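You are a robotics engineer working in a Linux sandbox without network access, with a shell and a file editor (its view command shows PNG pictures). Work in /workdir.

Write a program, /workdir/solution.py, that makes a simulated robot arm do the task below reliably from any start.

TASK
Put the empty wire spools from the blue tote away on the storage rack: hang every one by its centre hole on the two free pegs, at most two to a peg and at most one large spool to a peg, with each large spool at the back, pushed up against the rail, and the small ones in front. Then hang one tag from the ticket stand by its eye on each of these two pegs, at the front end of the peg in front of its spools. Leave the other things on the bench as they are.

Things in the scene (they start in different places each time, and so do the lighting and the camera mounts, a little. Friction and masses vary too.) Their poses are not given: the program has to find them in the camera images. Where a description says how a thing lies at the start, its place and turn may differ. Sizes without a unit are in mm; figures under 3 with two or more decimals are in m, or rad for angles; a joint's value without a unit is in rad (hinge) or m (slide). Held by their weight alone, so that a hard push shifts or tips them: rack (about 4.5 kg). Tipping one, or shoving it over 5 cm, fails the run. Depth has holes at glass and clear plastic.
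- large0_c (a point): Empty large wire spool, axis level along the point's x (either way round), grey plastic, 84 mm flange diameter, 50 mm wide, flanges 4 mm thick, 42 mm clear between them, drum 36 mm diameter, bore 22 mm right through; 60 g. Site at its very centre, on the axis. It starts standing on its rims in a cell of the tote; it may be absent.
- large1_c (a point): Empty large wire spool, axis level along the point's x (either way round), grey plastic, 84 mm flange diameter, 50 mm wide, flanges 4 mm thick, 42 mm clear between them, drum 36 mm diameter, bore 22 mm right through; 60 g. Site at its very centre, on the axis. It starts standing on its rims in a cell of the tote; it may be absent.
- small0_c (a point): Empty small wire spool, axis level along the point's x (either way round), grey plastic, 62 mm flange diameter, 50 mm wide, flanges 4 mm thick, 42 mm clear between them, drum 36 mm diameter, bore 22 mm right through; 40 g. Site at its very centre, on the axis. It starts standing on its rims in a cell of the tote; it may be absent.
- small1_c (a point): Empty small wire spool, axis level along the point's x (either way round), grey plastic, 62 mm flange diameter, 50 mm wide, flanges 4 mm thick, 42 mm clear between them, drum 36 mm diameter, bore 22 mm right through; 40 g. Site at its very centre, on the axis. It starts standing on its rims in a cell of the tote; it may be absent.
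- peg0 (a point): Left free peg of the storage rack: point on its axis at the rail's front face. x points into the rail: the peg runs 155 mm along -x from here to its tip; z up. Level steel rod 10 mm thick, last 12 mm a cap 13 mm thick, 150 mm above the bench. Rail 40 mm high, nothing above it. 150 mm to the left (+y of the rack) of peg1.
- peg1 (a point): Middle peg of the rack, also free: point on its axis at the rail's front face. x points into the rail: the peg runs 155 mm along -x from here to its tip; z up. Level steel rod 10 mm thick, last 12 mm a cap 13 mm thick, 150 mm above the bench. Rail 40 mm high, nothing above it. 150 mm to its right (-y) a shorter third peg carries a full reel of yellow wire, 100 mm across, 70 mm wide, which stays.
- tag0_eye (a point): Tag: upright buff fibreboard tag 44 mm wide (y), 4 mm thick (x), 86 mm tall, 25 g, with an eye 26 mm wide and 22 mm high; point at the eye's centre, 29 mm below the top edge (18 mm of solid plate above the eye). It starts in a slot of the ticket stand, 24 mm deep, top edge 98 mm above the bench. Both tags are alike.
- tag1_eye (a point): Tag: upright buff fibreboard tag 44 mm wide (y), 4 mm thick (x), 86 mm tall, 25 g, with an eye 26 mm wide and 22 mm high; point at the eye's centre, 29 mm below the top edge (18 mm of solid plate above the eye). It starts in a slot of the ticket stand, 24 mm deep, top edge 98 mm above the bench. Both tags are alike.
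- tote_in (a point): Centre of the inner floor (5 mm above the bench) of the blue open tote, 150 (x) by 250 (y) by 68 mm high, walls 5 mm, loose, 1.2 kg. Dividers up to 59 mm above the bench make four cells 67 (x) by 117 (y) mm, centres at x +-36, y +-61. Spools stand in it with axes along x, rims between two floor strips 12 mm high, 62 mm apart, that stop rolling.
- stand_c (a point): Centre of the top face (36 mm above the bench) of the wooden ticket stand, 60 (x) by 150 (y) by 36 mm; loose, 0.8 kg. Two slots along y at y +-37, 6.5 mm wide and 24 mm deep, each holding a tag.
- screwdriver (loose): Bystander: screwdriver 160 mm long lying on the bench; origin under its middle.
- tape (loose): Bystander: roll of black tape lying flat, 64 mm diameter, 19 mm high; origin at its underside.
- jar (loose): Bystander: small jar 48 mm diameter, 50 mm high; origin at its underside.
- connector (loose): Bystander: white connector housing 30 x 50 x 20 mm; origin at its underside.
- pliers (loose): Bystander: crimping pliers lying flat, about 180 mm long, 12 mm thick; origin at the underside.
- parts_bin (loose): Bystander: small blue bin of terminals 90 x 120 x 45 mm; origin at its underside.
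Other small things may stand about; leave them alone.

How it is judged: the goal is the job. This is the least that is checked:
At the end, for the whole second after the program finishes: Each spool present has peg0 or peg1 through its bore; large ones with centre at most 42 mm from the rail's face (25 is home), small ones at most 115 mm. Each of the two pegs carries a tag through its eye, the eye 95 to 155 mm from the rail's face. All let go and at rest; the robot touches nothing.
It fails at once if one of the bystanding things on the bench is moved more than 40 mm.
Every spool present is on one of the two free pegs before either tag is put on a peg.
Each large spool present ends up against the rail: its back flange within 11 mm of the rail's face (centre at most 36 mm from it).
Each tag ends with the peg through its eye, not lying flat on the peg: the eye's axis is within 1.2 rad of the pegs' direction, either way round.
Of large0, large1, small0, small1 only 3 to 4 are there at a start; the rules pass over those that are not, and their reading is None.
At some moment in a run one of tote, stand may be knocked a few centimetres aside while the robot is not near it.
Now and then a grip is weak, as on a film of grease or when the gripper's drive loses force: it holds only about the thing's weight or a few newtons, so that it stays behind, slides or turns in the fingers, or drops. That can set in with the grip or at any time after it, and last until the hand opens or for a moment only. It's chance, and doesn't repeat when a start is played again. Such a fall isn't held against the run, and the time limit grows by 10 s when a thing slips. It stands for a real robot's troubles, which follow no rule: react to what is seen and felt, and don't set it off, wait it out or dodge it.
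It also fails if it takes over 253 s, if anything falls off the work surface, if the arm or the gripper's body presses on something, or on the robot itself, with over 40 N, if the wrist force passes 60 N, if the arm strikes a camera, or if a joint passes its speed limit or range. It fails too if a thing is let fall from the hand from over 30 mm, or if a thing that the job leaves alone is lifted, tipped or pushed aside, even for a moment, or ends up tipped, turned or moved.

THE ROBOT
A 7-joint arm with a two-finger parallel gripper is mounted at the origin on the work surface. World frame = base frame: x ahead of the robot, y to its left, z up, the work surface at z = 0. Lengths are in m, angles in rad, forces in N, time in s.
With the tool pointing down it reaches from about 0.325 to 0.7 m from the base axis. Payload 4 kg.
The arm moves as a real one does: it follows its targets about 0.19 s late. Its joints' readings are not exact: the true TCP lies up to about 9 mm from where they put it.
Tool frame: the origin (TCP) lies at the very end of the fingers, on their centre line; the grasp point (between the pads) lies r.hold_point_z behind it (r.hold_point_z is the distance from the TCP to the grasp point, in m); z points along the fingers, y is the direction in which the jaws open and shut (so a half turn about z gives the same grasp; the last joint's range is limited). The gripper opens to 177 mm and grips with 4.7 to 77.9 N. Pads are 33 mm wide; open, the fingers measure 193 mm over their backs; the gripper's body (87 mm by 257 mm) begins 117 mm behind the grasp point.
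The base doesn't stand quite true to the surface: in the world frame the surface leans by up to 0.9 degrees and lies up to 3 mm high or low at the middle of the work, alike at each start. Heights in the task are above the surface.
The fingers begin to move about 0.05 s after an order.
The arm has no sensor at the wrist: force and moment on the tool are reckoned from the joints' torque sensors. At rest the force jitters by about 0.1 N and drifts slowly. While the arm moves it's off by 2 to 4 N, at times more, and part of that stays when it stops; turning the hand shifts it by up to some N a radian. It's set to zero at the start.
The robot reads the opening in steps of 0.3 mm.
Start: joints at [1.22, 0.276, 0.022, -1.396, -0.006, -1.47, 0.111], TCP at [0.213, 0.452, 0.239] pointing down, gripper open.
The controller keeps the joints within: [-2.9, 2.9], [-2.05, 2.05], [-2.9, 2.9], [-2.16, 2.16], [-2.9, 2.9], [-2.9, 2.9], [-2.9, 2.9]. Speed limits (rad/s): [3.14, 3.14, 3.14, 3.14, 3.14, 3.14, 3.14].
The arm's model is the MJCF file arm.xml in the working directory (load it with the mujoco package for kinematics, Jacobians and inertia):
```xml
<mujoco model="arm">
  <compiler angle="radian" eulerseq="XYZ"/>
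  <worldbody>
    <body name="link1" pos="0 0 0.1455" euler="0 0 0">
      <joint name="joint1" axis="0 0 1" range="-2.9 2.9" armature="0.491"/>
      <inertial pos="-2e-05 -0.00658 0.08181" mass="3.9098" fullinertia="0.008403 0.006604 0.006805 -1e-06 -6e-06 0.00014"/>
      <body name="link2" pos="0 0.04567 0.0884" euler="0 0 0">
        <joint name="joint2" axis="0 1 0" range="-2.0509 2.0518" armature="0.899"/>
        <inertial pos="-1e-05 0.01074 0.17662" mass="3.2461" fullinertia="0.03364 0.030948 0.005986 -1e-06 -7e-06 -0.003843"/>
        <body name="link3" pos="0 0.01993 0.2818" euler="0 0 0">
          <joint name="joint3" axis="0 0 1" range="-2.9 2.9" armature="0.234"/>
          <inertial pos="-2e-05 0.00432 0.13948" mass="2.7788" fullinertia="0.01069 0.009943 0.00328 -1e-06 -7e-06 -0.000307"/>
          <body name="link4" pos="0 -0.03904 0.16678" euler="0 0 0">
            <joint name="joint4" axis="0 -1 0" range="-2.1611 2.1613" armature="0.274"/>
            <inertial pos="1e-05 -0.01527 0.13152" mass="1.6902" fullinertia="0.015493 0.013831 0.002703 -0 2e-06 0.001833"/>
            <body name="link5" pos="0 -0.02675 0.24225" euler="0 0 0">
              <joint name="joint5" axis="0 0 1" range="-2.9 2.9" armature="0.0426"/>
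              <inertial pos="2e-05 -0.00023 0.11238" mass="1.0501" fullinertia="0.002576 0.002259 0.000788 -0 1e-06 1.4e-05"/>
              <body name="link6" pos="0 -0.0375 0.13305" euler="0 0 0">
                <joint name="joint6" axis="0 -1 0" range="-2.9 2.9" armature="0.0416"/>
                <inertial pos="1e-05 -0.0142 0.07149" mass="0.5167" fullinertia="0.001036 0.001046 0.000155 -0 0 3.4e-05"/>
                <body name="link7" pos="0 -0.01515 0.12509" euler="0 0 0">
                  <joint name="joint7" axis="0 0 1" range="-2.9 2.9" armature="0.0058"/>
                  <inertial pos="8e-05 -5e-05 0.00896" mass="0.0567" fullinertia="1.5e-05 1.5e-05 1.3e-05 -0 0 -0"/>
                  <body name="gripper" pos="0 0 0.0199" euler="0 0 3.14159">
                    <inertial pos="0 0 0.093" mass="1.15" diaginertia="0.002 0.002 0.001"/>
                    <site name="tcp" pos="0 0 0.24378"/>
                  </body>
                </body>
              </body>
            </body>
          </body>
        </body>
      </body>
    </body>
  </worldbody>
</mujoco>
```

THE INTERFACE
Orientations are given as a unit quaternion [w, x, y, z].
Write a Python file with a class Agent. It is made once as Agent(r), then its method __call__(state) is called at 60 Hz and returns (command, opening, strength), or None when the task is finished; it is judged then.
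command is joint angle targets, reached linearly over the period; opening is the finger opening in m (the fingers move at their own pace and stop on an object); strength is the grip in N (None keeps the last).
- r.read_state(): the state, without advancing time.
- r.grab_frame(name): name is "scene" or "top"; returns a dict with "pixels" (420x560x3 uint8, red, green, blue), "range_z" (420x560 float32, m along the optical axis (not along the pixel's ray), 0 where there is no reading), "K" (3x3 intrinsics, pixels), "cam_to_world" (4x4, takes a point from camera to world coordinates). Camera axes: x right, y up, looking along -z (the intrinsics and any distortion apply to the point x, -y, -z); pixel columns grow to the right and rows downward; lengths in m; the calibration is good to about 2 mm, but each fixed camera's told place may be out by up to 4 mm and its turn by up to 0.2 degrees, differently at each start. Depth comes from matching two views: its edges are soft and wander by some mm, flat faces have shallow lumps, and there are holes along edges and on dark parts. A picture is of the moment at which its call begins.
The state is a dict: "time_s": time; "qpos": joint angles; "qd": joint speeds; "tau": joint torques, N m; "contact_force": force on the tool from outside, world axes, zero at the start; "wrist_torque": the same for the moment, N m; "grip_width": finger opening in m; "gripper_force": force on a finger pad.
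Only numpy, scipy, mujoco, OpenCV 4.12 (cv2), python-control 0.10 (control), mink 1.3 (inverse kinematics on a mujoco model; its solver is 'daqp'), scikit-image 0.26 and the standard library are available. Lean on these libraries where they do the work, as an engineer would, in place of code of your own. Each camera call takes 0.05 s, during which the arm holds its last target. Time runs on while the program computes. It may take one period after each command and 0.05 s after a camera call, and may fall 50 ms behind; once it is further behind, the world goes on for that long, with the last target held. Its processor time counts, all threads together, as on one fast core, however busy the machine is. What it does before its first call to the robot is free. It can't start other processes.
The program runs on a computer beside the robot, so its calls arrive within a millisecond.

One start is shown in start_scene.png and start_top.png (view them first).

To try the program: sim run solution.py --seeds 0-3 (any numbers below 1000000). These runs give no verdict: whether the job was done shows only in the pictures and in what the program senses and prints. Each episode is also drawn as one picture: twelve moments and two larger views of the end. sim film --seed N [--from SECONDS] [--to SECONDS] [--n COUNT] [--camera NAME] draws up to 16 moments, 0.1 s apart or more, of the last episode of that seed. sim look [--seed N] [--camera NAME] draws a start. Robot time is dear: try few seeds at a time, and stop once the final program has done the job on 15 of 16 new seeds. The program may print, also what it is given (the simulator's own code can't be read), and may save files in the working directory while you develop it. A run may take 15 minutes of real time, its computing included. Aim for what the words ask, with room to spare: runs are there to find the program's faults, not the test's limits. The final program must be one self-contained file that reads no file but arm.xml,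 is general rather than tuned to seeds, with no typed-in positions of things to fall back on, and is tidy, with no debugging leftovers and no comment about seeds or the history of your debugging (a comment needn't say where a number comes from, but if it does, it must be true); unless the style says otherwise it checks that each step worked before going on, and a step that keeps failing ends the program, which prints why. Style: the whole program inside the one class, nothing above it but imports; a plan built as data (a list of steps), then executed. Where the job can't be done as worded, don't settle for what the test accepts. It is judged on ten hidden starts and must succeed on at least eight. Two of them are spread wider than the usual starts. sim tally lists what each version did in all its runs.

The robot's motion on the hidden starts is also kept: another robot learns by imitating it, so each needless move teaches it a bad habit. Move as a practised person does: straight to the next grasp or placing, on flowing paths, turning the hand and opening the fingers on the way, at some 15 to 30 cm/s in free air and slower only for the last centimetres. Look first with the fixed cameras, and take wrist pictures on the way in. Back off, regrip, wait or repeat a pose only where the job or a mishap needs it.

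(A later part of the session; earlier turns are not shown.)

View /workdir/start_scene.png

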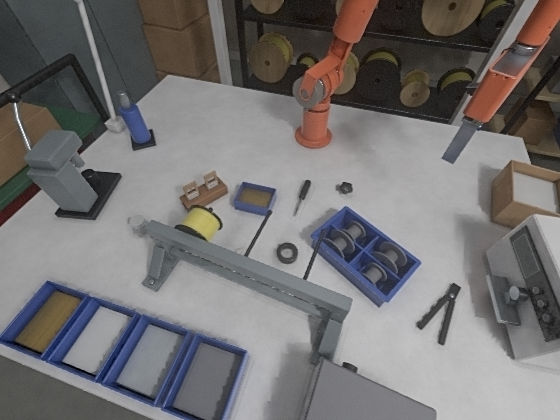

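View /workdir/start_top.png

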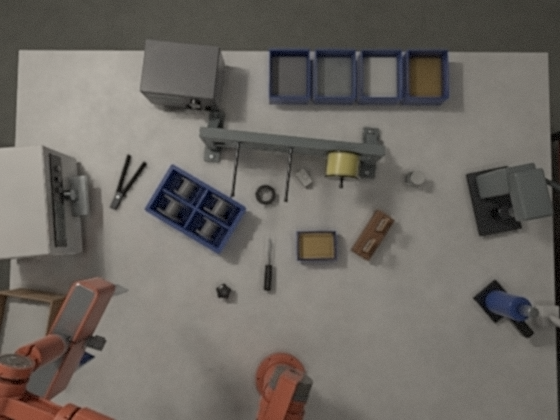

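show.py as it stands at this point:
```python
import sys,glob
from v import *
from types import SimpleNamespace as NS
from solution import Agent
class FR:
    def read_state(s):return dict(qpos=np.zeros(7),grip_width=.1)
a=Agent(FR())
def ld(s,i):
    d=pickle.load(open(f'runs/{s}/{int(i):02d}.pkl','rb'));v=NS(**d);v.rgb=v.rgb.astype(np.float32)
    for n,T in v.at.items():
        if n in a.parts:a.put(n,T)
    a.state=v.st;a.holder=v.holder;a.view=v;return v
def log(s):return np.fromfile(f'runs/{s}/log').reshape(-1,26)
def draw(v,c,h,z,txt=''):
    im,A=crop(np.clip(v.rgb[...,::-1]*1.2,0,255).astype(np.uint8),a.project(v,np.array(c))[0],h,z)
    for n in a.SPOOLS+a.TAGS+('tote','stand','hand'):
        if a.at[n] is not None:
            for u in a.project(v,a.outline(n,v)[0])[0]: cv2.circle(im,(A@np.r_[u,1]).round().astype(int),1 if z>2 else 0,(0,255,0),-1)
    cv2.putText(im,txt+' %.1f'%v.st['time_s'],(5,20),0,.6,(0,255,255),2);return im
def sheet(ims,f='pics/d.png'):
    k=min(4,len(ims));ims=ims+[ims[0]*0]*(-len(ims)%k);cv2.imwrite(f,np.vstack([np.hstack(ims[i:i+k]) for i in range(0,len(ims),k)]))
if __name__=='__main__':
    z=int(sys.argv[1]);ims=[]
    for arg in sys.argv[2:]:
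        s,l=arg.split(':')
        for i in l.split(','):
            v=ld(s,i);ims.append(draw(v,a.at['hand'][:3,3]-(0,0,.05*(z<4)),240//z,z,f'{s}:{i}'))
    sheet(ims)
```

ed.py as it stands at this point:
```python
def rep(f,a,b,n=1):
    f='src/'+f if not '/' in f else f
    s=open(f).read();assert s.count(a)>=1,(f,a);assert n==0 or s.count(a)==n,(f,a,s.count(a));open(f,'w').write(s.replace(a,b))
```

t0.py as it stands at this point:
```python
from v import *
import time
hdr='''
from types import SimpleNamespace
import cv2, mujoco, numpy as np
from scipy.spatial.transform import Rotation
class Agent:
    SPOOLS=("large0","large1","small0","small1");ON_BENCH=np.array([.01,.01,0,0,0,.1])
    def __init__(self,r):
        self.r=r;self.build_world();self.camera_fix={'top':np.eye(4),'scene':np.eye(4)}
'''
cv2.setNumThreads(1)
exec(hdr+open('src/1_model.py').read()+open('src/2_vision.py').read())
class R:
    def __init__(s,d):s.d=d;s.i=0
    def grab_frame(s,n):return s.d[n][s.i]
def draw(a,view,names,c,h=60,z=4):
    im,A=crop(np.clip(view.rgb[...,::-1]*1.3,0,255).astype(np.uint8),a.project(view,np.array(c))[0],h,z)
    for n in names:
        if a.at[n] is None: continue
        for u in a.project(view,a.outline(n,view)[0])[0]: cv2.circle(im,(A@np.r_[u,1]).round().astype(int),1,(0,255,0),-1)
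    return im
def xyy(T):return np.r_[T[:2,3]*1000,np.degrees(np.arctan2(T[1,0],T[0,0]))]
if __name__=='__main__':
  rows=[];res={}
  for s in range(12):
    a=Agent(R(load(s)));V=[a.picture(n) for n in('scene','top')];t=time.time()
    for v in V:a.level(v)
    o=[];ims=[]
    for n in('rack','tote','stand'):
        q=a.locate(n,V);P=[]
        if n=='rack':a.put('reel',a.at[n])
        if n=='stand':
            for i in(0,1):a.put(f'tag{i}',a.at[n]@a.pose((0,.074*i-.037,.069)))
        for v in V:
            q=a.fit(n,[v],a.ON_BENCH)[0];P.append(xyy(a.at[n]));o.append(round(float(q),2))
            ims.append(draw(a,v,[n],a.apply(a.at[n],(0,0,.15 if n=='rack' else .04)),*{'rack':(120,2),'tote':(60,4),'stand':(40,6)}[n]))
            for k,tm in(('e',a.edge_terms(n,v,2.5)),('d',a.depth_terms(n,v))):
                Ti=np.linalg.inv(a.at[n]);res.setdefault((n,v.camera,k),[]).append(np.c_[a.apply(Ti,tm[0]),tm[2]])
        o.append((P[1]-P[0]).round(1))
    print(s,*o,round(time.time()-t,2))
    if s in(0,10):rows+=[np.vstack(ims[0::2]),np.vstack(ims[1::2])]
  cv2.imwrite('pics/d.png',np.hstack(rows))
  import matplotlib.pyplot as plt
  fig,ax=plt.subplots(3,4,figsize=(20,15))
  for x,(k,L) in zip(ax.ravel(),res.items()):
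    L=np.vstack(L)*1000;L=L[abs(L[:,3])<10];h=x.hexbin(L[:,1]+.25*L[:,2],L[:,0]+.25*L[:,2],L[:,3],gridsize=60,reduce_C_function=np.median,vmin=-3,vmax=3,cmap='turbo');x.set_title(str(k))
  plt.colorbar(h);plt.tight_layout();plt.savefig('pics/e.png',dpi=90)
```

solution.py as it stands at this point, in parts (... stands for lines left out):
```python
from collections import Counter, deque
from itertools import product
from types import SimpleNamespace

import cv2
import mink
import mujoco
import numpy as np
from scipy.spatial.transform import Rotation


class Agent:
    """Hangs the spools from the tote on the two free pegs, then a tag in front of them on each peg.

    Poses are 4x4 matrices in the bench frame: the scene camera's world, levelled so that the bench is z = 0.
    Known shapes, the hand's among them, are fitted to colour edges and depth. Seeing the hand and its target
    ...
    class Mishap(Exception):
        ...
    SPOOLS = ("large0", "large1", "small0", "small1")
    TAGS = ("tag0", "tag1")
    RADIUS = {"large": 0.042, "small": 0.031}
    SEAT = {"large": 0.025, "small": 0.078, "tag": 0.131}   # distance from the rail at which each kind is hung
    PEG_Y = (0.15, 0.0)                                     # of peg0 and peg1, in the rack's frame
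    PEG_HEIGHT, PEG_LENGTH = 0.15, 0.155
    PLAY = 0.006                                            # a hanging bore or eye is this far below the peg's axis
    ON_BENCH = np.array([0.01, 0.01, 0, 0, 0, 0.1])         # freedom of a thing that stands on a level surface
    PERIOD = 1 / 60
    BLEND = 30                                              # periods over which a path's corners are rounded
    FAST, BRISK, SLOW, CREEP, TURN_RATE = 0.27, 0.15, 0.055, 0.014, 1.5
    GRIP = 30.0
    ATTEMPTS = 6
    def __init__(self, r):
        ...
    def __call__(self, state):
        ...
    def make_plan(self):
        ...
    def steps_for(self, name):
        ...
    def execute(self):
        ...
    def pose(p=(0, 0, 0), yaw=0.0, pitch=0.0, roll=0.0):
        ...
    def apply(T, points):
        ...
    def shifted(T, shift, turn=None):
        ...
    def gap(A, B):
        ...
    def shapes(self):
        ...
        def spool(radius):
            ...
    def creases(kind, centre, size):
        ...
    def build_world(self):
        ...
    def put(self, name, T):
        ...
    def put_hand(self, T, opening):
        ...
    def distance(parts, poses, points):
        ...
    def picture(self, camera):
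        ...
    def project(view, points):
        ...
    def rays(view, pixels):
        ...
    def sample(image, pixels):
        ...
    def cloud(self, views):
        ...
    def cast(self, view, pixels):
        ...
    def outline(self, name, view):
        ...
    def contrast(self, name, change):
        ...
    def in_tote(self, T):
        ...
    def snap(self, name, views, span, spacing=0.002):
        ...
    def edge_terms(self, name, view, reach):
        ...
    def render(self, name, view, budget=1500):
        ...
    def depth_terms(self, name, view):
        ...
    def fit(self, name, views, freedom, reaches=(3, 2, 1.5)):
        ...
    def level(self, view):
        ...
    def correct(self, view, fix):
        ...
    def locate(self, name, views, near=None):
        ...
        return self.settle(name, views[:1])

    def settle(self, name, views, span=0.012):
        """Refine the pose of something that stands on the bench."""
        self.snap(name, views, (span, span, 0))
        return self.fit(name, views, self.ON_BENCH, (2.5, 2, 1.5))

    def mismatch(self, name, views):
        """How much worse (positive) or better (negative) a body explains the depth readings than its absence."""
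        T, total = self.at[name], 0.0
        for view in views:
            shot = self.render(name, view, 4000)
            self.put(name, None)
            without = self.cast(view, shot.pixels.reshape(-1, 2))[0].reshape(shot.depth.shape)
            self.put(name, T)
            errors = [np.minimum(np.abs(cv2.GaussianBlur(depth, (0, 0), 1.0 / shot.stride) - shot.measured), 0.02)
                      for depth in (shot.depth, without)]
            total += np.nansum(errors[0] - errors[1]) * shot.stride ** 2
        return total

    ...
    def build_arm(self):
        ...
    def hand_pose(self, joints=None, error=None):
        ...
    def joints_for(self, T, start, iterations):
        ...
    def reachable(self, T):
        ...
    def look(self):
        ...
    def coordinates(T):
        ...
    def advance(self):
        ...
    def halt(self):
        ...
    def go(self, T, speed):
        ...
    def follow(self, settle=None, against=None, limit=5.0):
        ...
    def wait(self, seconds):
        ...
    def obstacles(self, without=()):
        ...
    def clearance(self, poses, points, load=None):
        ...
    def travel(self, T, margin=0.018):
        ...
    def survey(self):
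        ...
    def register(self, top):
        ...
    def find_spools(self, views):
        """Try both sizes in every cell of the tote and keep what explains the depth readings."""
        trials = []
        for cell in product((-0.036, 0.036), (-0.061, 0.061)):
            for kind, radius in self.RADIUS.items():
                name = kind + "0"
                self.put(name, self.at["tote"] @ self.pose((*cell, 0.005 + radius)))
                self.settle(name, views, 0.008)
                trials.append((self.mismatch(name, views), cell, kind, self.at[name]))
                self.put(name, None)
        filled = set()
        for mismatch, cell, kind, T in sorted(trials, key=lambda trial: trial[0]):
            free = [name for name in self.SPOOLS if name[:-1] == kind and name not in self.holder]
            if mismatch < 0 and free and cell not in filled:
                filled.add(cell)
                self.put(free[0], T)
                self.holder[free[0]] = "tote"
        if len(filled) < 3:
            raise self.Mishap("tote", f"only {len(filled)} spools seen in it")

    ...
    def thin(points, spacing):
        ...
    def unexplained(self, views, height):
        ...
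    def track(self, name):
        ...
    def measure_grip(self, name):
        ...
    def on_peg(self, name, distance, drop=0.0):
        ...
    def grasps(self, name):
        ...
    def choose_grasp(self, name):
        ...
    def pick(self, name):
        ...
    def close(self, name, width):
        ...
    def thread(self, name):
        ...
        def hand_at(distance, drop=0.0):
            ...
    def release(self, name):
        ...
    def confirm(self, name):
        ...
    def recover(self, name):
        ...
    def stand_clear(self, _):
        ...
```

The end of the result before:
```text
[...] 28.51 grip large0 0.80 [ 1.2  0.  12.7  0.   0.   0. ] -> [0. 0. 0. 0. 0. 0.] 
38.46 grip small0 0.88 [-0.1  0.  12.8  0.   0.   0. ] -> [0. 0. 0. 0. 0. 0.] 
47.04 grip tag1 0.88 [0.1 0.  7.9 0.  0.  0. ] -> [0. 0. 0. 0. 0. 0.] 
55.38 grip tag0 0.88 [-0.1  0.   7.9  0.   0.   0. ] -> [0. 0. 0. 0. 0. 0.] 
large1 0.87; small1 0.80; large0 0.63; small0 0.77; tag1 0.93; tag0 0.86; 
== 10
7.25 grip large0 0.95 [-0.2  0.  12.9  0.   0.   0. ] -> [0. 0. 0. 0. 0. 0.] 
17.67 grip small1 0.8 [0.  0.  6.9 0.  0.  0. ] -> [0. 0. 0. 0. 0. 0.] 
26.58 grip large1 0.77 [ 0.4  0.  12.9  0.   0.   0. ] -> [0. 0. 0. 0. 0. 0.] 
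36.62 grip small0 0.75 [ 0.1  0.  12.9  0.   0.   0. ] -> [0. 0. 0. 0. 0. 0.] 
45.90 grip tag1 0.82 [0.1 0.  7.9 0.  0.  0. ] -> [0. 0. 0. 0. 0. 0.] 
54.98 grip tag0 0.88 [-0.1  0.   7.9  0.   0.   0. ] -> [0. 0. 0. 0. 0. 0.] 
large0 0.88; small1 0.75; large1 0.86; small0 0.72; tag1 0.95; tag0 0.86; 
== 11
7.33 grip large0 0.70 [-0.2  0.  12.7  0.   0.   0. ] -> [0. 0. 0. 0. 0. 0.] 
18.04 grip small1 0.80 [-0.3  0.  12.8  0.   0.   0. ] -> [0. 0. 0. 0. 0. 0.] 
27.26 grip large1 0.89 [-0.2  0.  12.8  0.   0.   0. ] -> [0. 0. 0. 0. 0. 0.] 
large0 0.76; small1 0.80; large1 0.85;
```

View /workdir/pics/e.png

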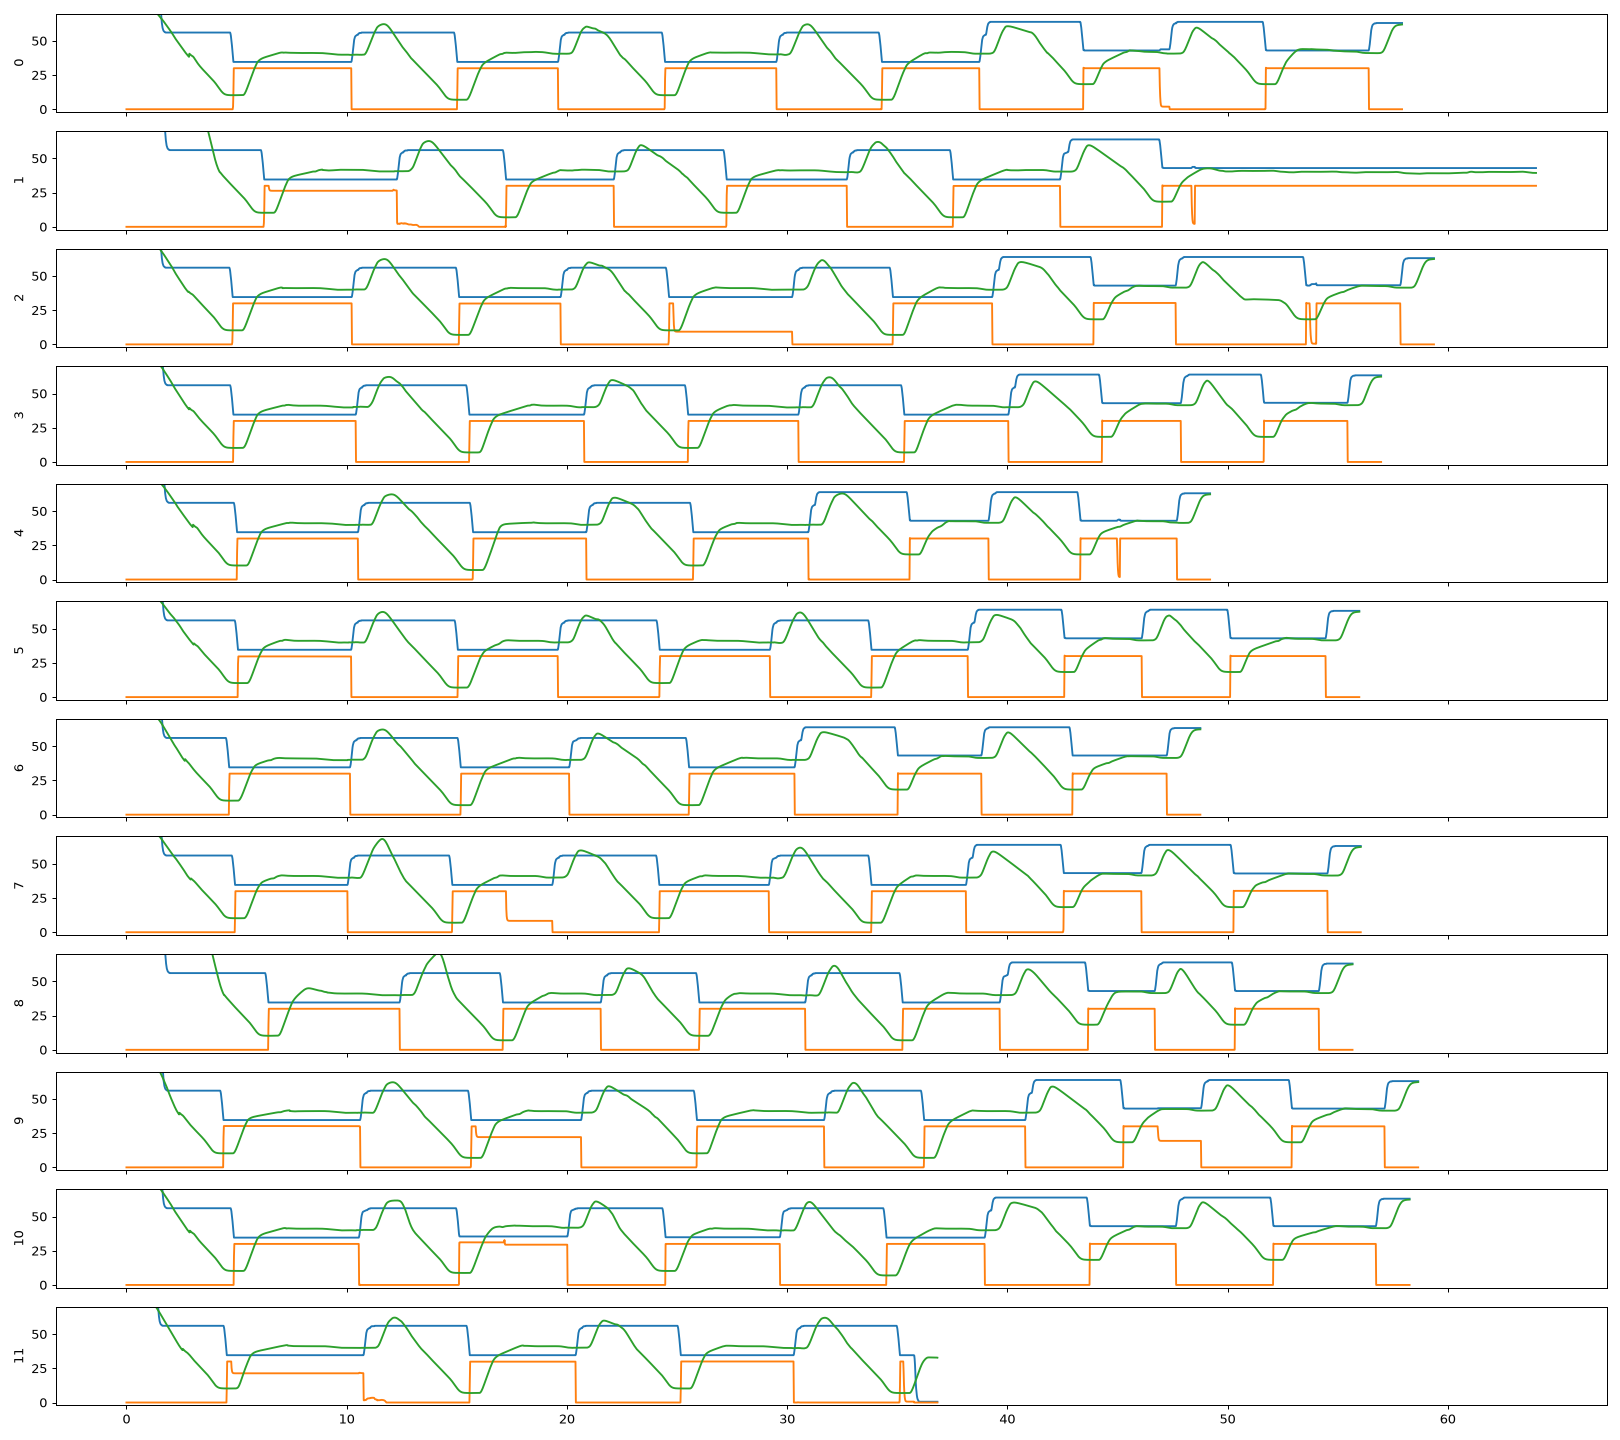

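```bash
cd /workdir; cat >> show.py <<'E'
def events(s,key):
    out=[];pend=[]
    for l in open(f'runs/{s}/txt'):
        w=l.split()
        if w[1]==key:pend.append(w[2])
        if w[1]=='pic':out+=[(n,int(w[2])) for n in pend];pend=[]
    return out
E
cat > a5.py <<'E'
from show import *
ims=[]
for s,i in[(1,19),(0,7),(3,19),(4,19),(5,19),(10,7),(2,23),(9,3)]:
    b=ld(s,i-1);v=ld(s,i);c=a.project(v,a.at['hand'][:3,3])[0]
    sc=np.clip((v.rgb*b.rgb).sum(2)/((b.rgb**2).sum(2)+1),.75,1.3);fr=np.clip(np.linalg.norm(v.rgb-sc[...,None]*b.rgb,axis=2)/24,0,1)
    px=np.dstack(np.meshgrid(np.arange(560),np.arange(420))).reshape(-1,2);m=a.cast(v,px)[0].reshape(420,560);z=a.project(v,a.at['hand'][:3,3])[1]
    ims.append(np.vstack([crop(x,c,30,4)[0] for x in(v.rgb[...,::-1].astype(np.uint8),col(fr,0,1),col(v.depth,z-.07,z+.2),col(cv2.GaussianBlur(m,(0,0),1),z-.07,z+.2))]))
cv2.imwrite('pics/d.png',np.hstack(ims))
E
python a5.py
```

View /workdir/pics/d.png

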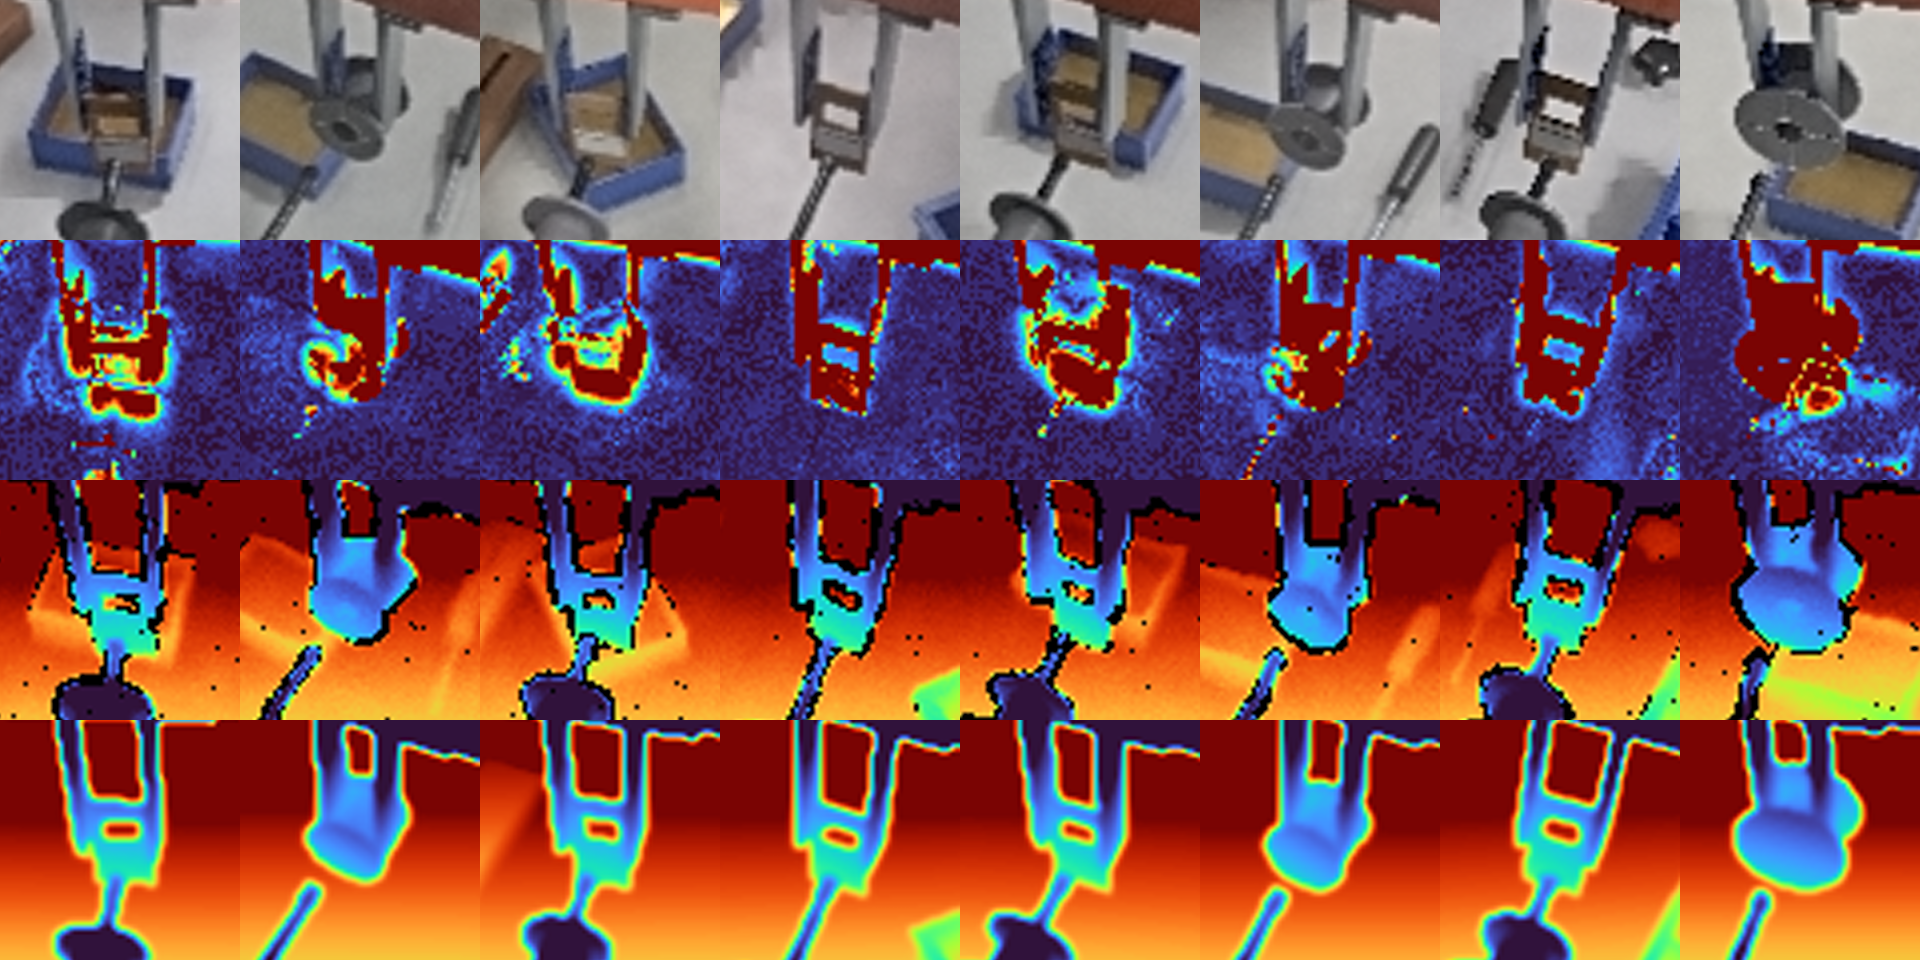

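```bash
cd /workdir; python - <<'E'
s=open('src/2_vision.py').read()
i=s.index('    def mismatch(')
s=s[:i]+'''    def judge(self, name, views, centre, radius=0.06):
        """A function of a body's pose near a centre: how much better the pictures are explained with it than without.

        The score is an area in cm2 per view. A tag lying flat hardly shows in depth, so a view may carry a colour cue."""
        body, T, regions = self.world.body(name).id, self.at[name], []
        self.put(name, None)
        for view in views:
            middle, depth = self.project(view, centre)
            size = depth / view.K[0, 0]
            rows, cols = disk(middle[::-1], radius / size, shape=view.depth.shape)
            pixels, measured = np.c_[cols, rows], view.depth[rows, cols]
            without = np.fmin(np.abs(self.cast(view, pixels)[0] - measured) / 0.015, 1)
            cue = view.cue[rows, cols] if hasattr(view, "cue") else 0 * without
            regions.append((view, pixels, measured, without + cue, (100 * size) ** 2))
        self.put(name, T)

        def score(pose):
            self.put(name, pose)
            total = 0.0
            for view, pixels, measured, gain, area in regions:
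                depth, bodies, _ = self.cast(view, pixels)
                beyond = (measured - depth)[bodies == body]
                total += area * np.sum(gain[bodies == body] - np.fmin(np.abs(beyond) / 0.015, 1) - 0.7 * (beyond > 0.02))
            return total / len(regions)
        return score

    def search(self, name, score, starts, steps, tries=1):
        """Move a body to its best-scoring pose, climbing from the best starts along the axes that have a step size."""
        basis = np.diag(steps)[:, np.flatnonzero(steps)]
        simplex = np.vstack([np.zeros(basis.shape[1]), np.eye(basis.shape[1])])

        def moved(T, x):
            return T @ self.shifted(np.eye(4), *np.split(basis @ x, 2))

        results = []
        for T in sorted(starts, key=score)[-tries:]:
            result = minimize(lambda x: -score(moved(T, x)), simplex[0], method="Nelder-Mead",
                              options={"initial_simplex": simplex, "maxfev": 12 * len(simplex), "xatol": 0.1, "fatol": 0.1})
            results.append((-result.fun, moved(T, result.x)))
        best, T = max(results, key=lambda result: result[0])
        self.put(name, T)
        return best

'''
open('src/2_vision.py','w').write(s)
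from ed import rep
rep('0_head.py',"from scipy.spatial.transform import Rotation\n","from scipy.optimize import minimize\nfrom scipy.spatial.transform import Rotation\nfrom skimage.draw import disk\n")
rep('4_task.py',"(self.mismatch(name, views), cell,","(self.judge(name, views, self.at[name][:3, 3])(self.at[name]), cell,")
rep('4_task.py',"for mismatch, cell, kind, T in sorted(trials, key=lambda trial: trial[0]):\n            if mismatch < 0","for score, cell, kind, T in sorted(trials, key=lambda trial: -trial[0]):\n            if score > 2")
E
cat src/*.py > solution.py
cat > a6.py <<'E'
from show import *
import time
R={}
for s in range(12):
  for k,(n,i) in enumerate(events(s,'grip')):
    if s==1 and k>8:break
    v=ld(s,i);H=a.at['hand'];G=a.pose((0,0,.008 if n[0]=='t' else .013));t=time.time();T=H@G
    sc=a.judge(n,[v],T[:3,3]-(0,0,.015));s0=sc(T)
    b=a.search(n,sc,[H@a.pose((0,0,-z))@G@a.pose(pitch=p) for z in(0.003,.009,.015) for p in(-.3,.1,.5)],[.003,0,.004,0,.15,0]);g=a.gap(G,np.linalg.inv(H)@a.at[n])*1000;t=time.time()-t
    q=a.fit(n,[v],[.001,.0015,.002,0,.04,0],(1.5,1));g2=a.gap(G,np.linalg.inv(H)@a.at[n])*1000
    R.setdefault((n[:-1],k%2),[]).append(np.r_[s0,b,g[[0,2,4]],g2[[0,1,2,4]]])
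    if n[0]=='t' or abs(g2[2])>3:print(s,n,k%2,R[n[:-1],k%2][-1].round(1),round(t,3))
  for k,(n,i) in enumerate(events(s,'confirm')):
    v=ld(s,i);R.setdefault((n[:-1],'c'),[]).append([a.judge(n,[v],a.at[n][:3,3])(a.at[n])])
for k,L in R.items():print(k,'med',np.median(L,0).round(1),'sd',np.std(L,0).round(1),'min',np.min(L,0)[:2].round(1))
E
python a6.py
```

```text
0 tag1 0 [ 6.2  7.8 -1.8 -1.4  0.  -1.6 -0.7  0.7 -0.5] 0.037
0 tag1 1 [  1.5   3.5  -4.2  -3.5 -64.9  -3.   -2.   -5.2 -47.5] 0.052
0 tag0 0 [ 9.3 11.9 -2.6 -4.1  1.6 -2.4  0.3 -0.6 14.8] 0.043
0 tag0 1 [  3.2   4.4  -1.7  -2.8 -91.   -2.2  -0.3  -0.8 -67.4] 0.044
1 large0 0 [30.4 34.4 -2.3 -3.3 33.6 -2.2 -1.5 -4.  25. ] 0.04
1 tag1 0 [ 4.1 11.2  5.1 -8.1 15.7  5.2  0.8 -7.  21.3] 0.034
2 tag1 0 [ 8.1  8.3  0.9 -1.8 25.7  0.9 -1.5  0.6  2.5] 0.041
2 tag1 1 [ 3.2  3.3  0.8  1.  -7.1  1.2 -0.9  0.5 10.5] 0.045
2 tag0 0 [   9.7   11.9   -3.2   -4.   -87.4   -3.2   -0.8   -1.2 -100.4] 0.038
2 tag0 1 [  1.9   4.4  -4.   -4.3 -65.3  -4.3  -0.   -2.7 -84.7] 0.049
3 tag1 0 [  4.6  10.3   5.2  -4.3 121.1   5.2   0.6  -2.5 111.7] 0.029
3 tag1 1 [ -1.2   2.6   3.6  -3.9 110.1   3.7  -0.8  -3.4  93.3] 0.042
3 tag0 0 [  4.1   9.3   4.3  -4.5 128.4   4.7   0.5  -1.4 108.1] 0.039
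3 tag0 1 [-0.6  4.1  5.9 -4.3 96.1  5.8  0.1 -2.  71.7] 0.042
4 large0 1 [ 9.1 10.1 -1.1 -2.  34.9 -0.6 -2.2 -3.3 38.9] 0.04
4 tag1 0 [ 7.   8.4 -2.   3.1 -4.2 -1.6 -1.1  1.1 -0.7] 0.029
4 tag1 1 [  2.8   3.1   0.6   2.1 -62.5   0.5  -0.7   2.4   3. ] 0.035
4 tag0 0 [ 10.   11.1  -1.6  -4.7 -34.7  -0.4  -0.1  -4.7  10.9] 0.029
4 tag0 1 [  6.    7.1  -1.3  -4.3 -23.8  -0.8  -0.4  -4.5   5.8] 0.034
5 tag1 0 [ 8.9  9.6 -0.7 -3.9 10.6 -0.9 -1.1 -0.8  0.9] 0.043
5 tag1 1 [  3.    3.2  -0.1   0.1 -37.5   0.1  -1.4   0.5  -7.8] 0.03
5 tag0 0 [ 11.1  11.6  -0.9  -2.  -31.3  -0.1   0.2  -0.6   1.7] 0.036
5 tag0 1 [  4.    4.5  -0.2  -2.7 -19.5  -0.4  -0.5  -1.4 -21. ] 0.047
6 tag0 0 [  7.2   8.8   1.5  -0.8 -45.9   2.2  -0.6  -0.6 -56.9] 0.023
6 tag0 1 [ 2.1  3.   1.8 -1.7 32.2  2.4 -1.  -2.8 36.5] 0.029
6 tag1 0 [  9.3  10.9   1.9  -0.3 -15.1   2.9  -0.2   0.4  -0.1] 0.027
6 tag1 1 [   4.3    4.5    3.4   -0.3 -120.     3.7   -0.3   -0.5  -86.4] 0.029
7 tag1 0 [ 6.2  7.4 -0.9 -2.3 39.4 -1.3 -1.   1.1 14. ] 0.026
7 tag1 1 [  1.8   3.1  -2.9  -3.5 -24.9  -3.1  -1.3  -1.9  -8.4] 0.039
7 tag0 0 [11.3 11.9 -0.8 -1.8  9.9 -1.3 -0.5 -0.4 -3.4] 0.034
7 tag0 1 [ 3.8  4.2 -1.6 -2.6 16.3 -1.6 -1.  -1.4 -2.8] 0.044
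8 tag1 0 [ 8.4  8.9  0.  -2.1 44.5  0.  -1.9 -0.1  6.5] 0.025
8 tag1 1 [  2.8   3.4  -2.   -2.7  89.5  -1.6  -1.3  -2.1 105.4] 0.037
8 tag0 0 [  9.9  10.7  -1.2   3.9 -34.2   0.4  -0.2   1.4  -2.9] 0.032
8 tag0 1 [   4.3    5.     1.5   -2.6 -161.2    1.6   -1.1   -2.9 -155. ] 0.05
9 tag1 0 [   8.3   11.7   -3.    -1.2 -104.4   -3.3   -0.3    1.  -100.9] 0.03
9 tag1 1 [   0.6    3.8   -3.8   -0.8 -146.9   -3.9   -1.9    0.1  -94.3] 0.029
9 tag0 0 [   9.9   12.4   -3.6   -2.1  -88.2   -4.    -0.4    0.8 -100.6] 0.027
9 tag0 1 [   2.9    4.6   -0.8   -3.5 -147.2   -1.8    0.3   -0.4 -187.8] 0.028
10 small1 0 [10.8 18.4 -0.3 -8.  39.2 -0.4 -2.  -9.1 18.7] 0.022
10 small1 1 [ -0.5   6.7   3.8  -7.4 -29.3   3.8  -1.1  -8.3 -18.7] 0.04
10 tag1 0 [  8.6  11.2  -3.2  -2.7 -28.4  -2.5  -0.9  -1.9   9.2] 0.036
10 tag1 1 [  3.5   4.   -1.2  -3.5 -16.8  -1.6   0.2  -3.   14.2] 0.041
10 tag0 0 [ 10.4  12.4  -2.2   2.3 -13.9  -1.2   1.1   1.4   5.5] 0.035
10 tag0 1 [  3.8   4.5  -1.5  -4.5 -29.7  -1.6   0.4  -2.2 -21.7] 0.061
('large', 0) med [33.2 34.9 -1.  -0.7 13.9 -0.8 -0.6 -0.6 23.8] sd [ 2.8  2.4  1.   1.1 11.8  1.   0.8  1.1 12.5] min [27.7 31.1]
('large', 1) med [12.5 14.3 -0.5 -0.6  5.6 -0.7 -1.9 -1.2 20.7] sd [ 3.   2.4  1.3  0.9 22.6  1.5  1.   0.9 17.6] min [6.7 9.7]
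('small', 0) med [17.8 19.2 -1.3 -0.5 26.9 -1.6 -0.6 -1.5 36.4] sd [ 2.5  1.8  0.9  1.7 27.5  1.1  0.9  1.7 23.8] min [10.8 16.4]
('small', 1) med [  8.    8.3   0.4  -0.6  -8.3   0.8  -1.2  -1.  -16.9] sd [ 3.5  3.1  1.7  1.7 36.1  1.4  1.1  1.7 34.4] min [-0.5  4.2]
('tag', 0) med [ 8.6 10.9 -0.9 -2.1 -4.2 -0.9 -0.4 -0.4  1.7] sd [ 2.1  1.6  2.6  2.7 57.1  2.7  0.8  2.  52.9] min [4.1 7.4]
('tag', 1) med [  2.9   4.   -1.   -2.8 -27.3  -1.2  -0.7  -1.9  -8.1] sd [ 1.6  1.   2.6  1.8 76.3  2.6  0.7  1.8 73.3] min [-1.2  2.6]
('large', 'c') med [18.9] sd [3.1] min [10.1]
('small', 'c') med [10.4] sd [3.2] min [0.4]
('tag', 'c') med [2.1] sd [1.3] min [0.3]
Traceback (most recent call last):
  File "<stdin>", line 51, in <module>
  File "/workdir/ed.py", line 3, in rep
    s=open(f).read();assert s.count(a)>=1,(f,a);assert n==0 or s.count(a)==n,(f,a,s.count(a));open(f,'w').write(s.replace(a,b))
                            ^^^^^^^^^^^^^
AssertionError: ('src/4_task.py', 'for mismatch, cell, kind, T in sorted(trials, key=lambda trial: trial[0]):\n            if mismatch < 0')
```

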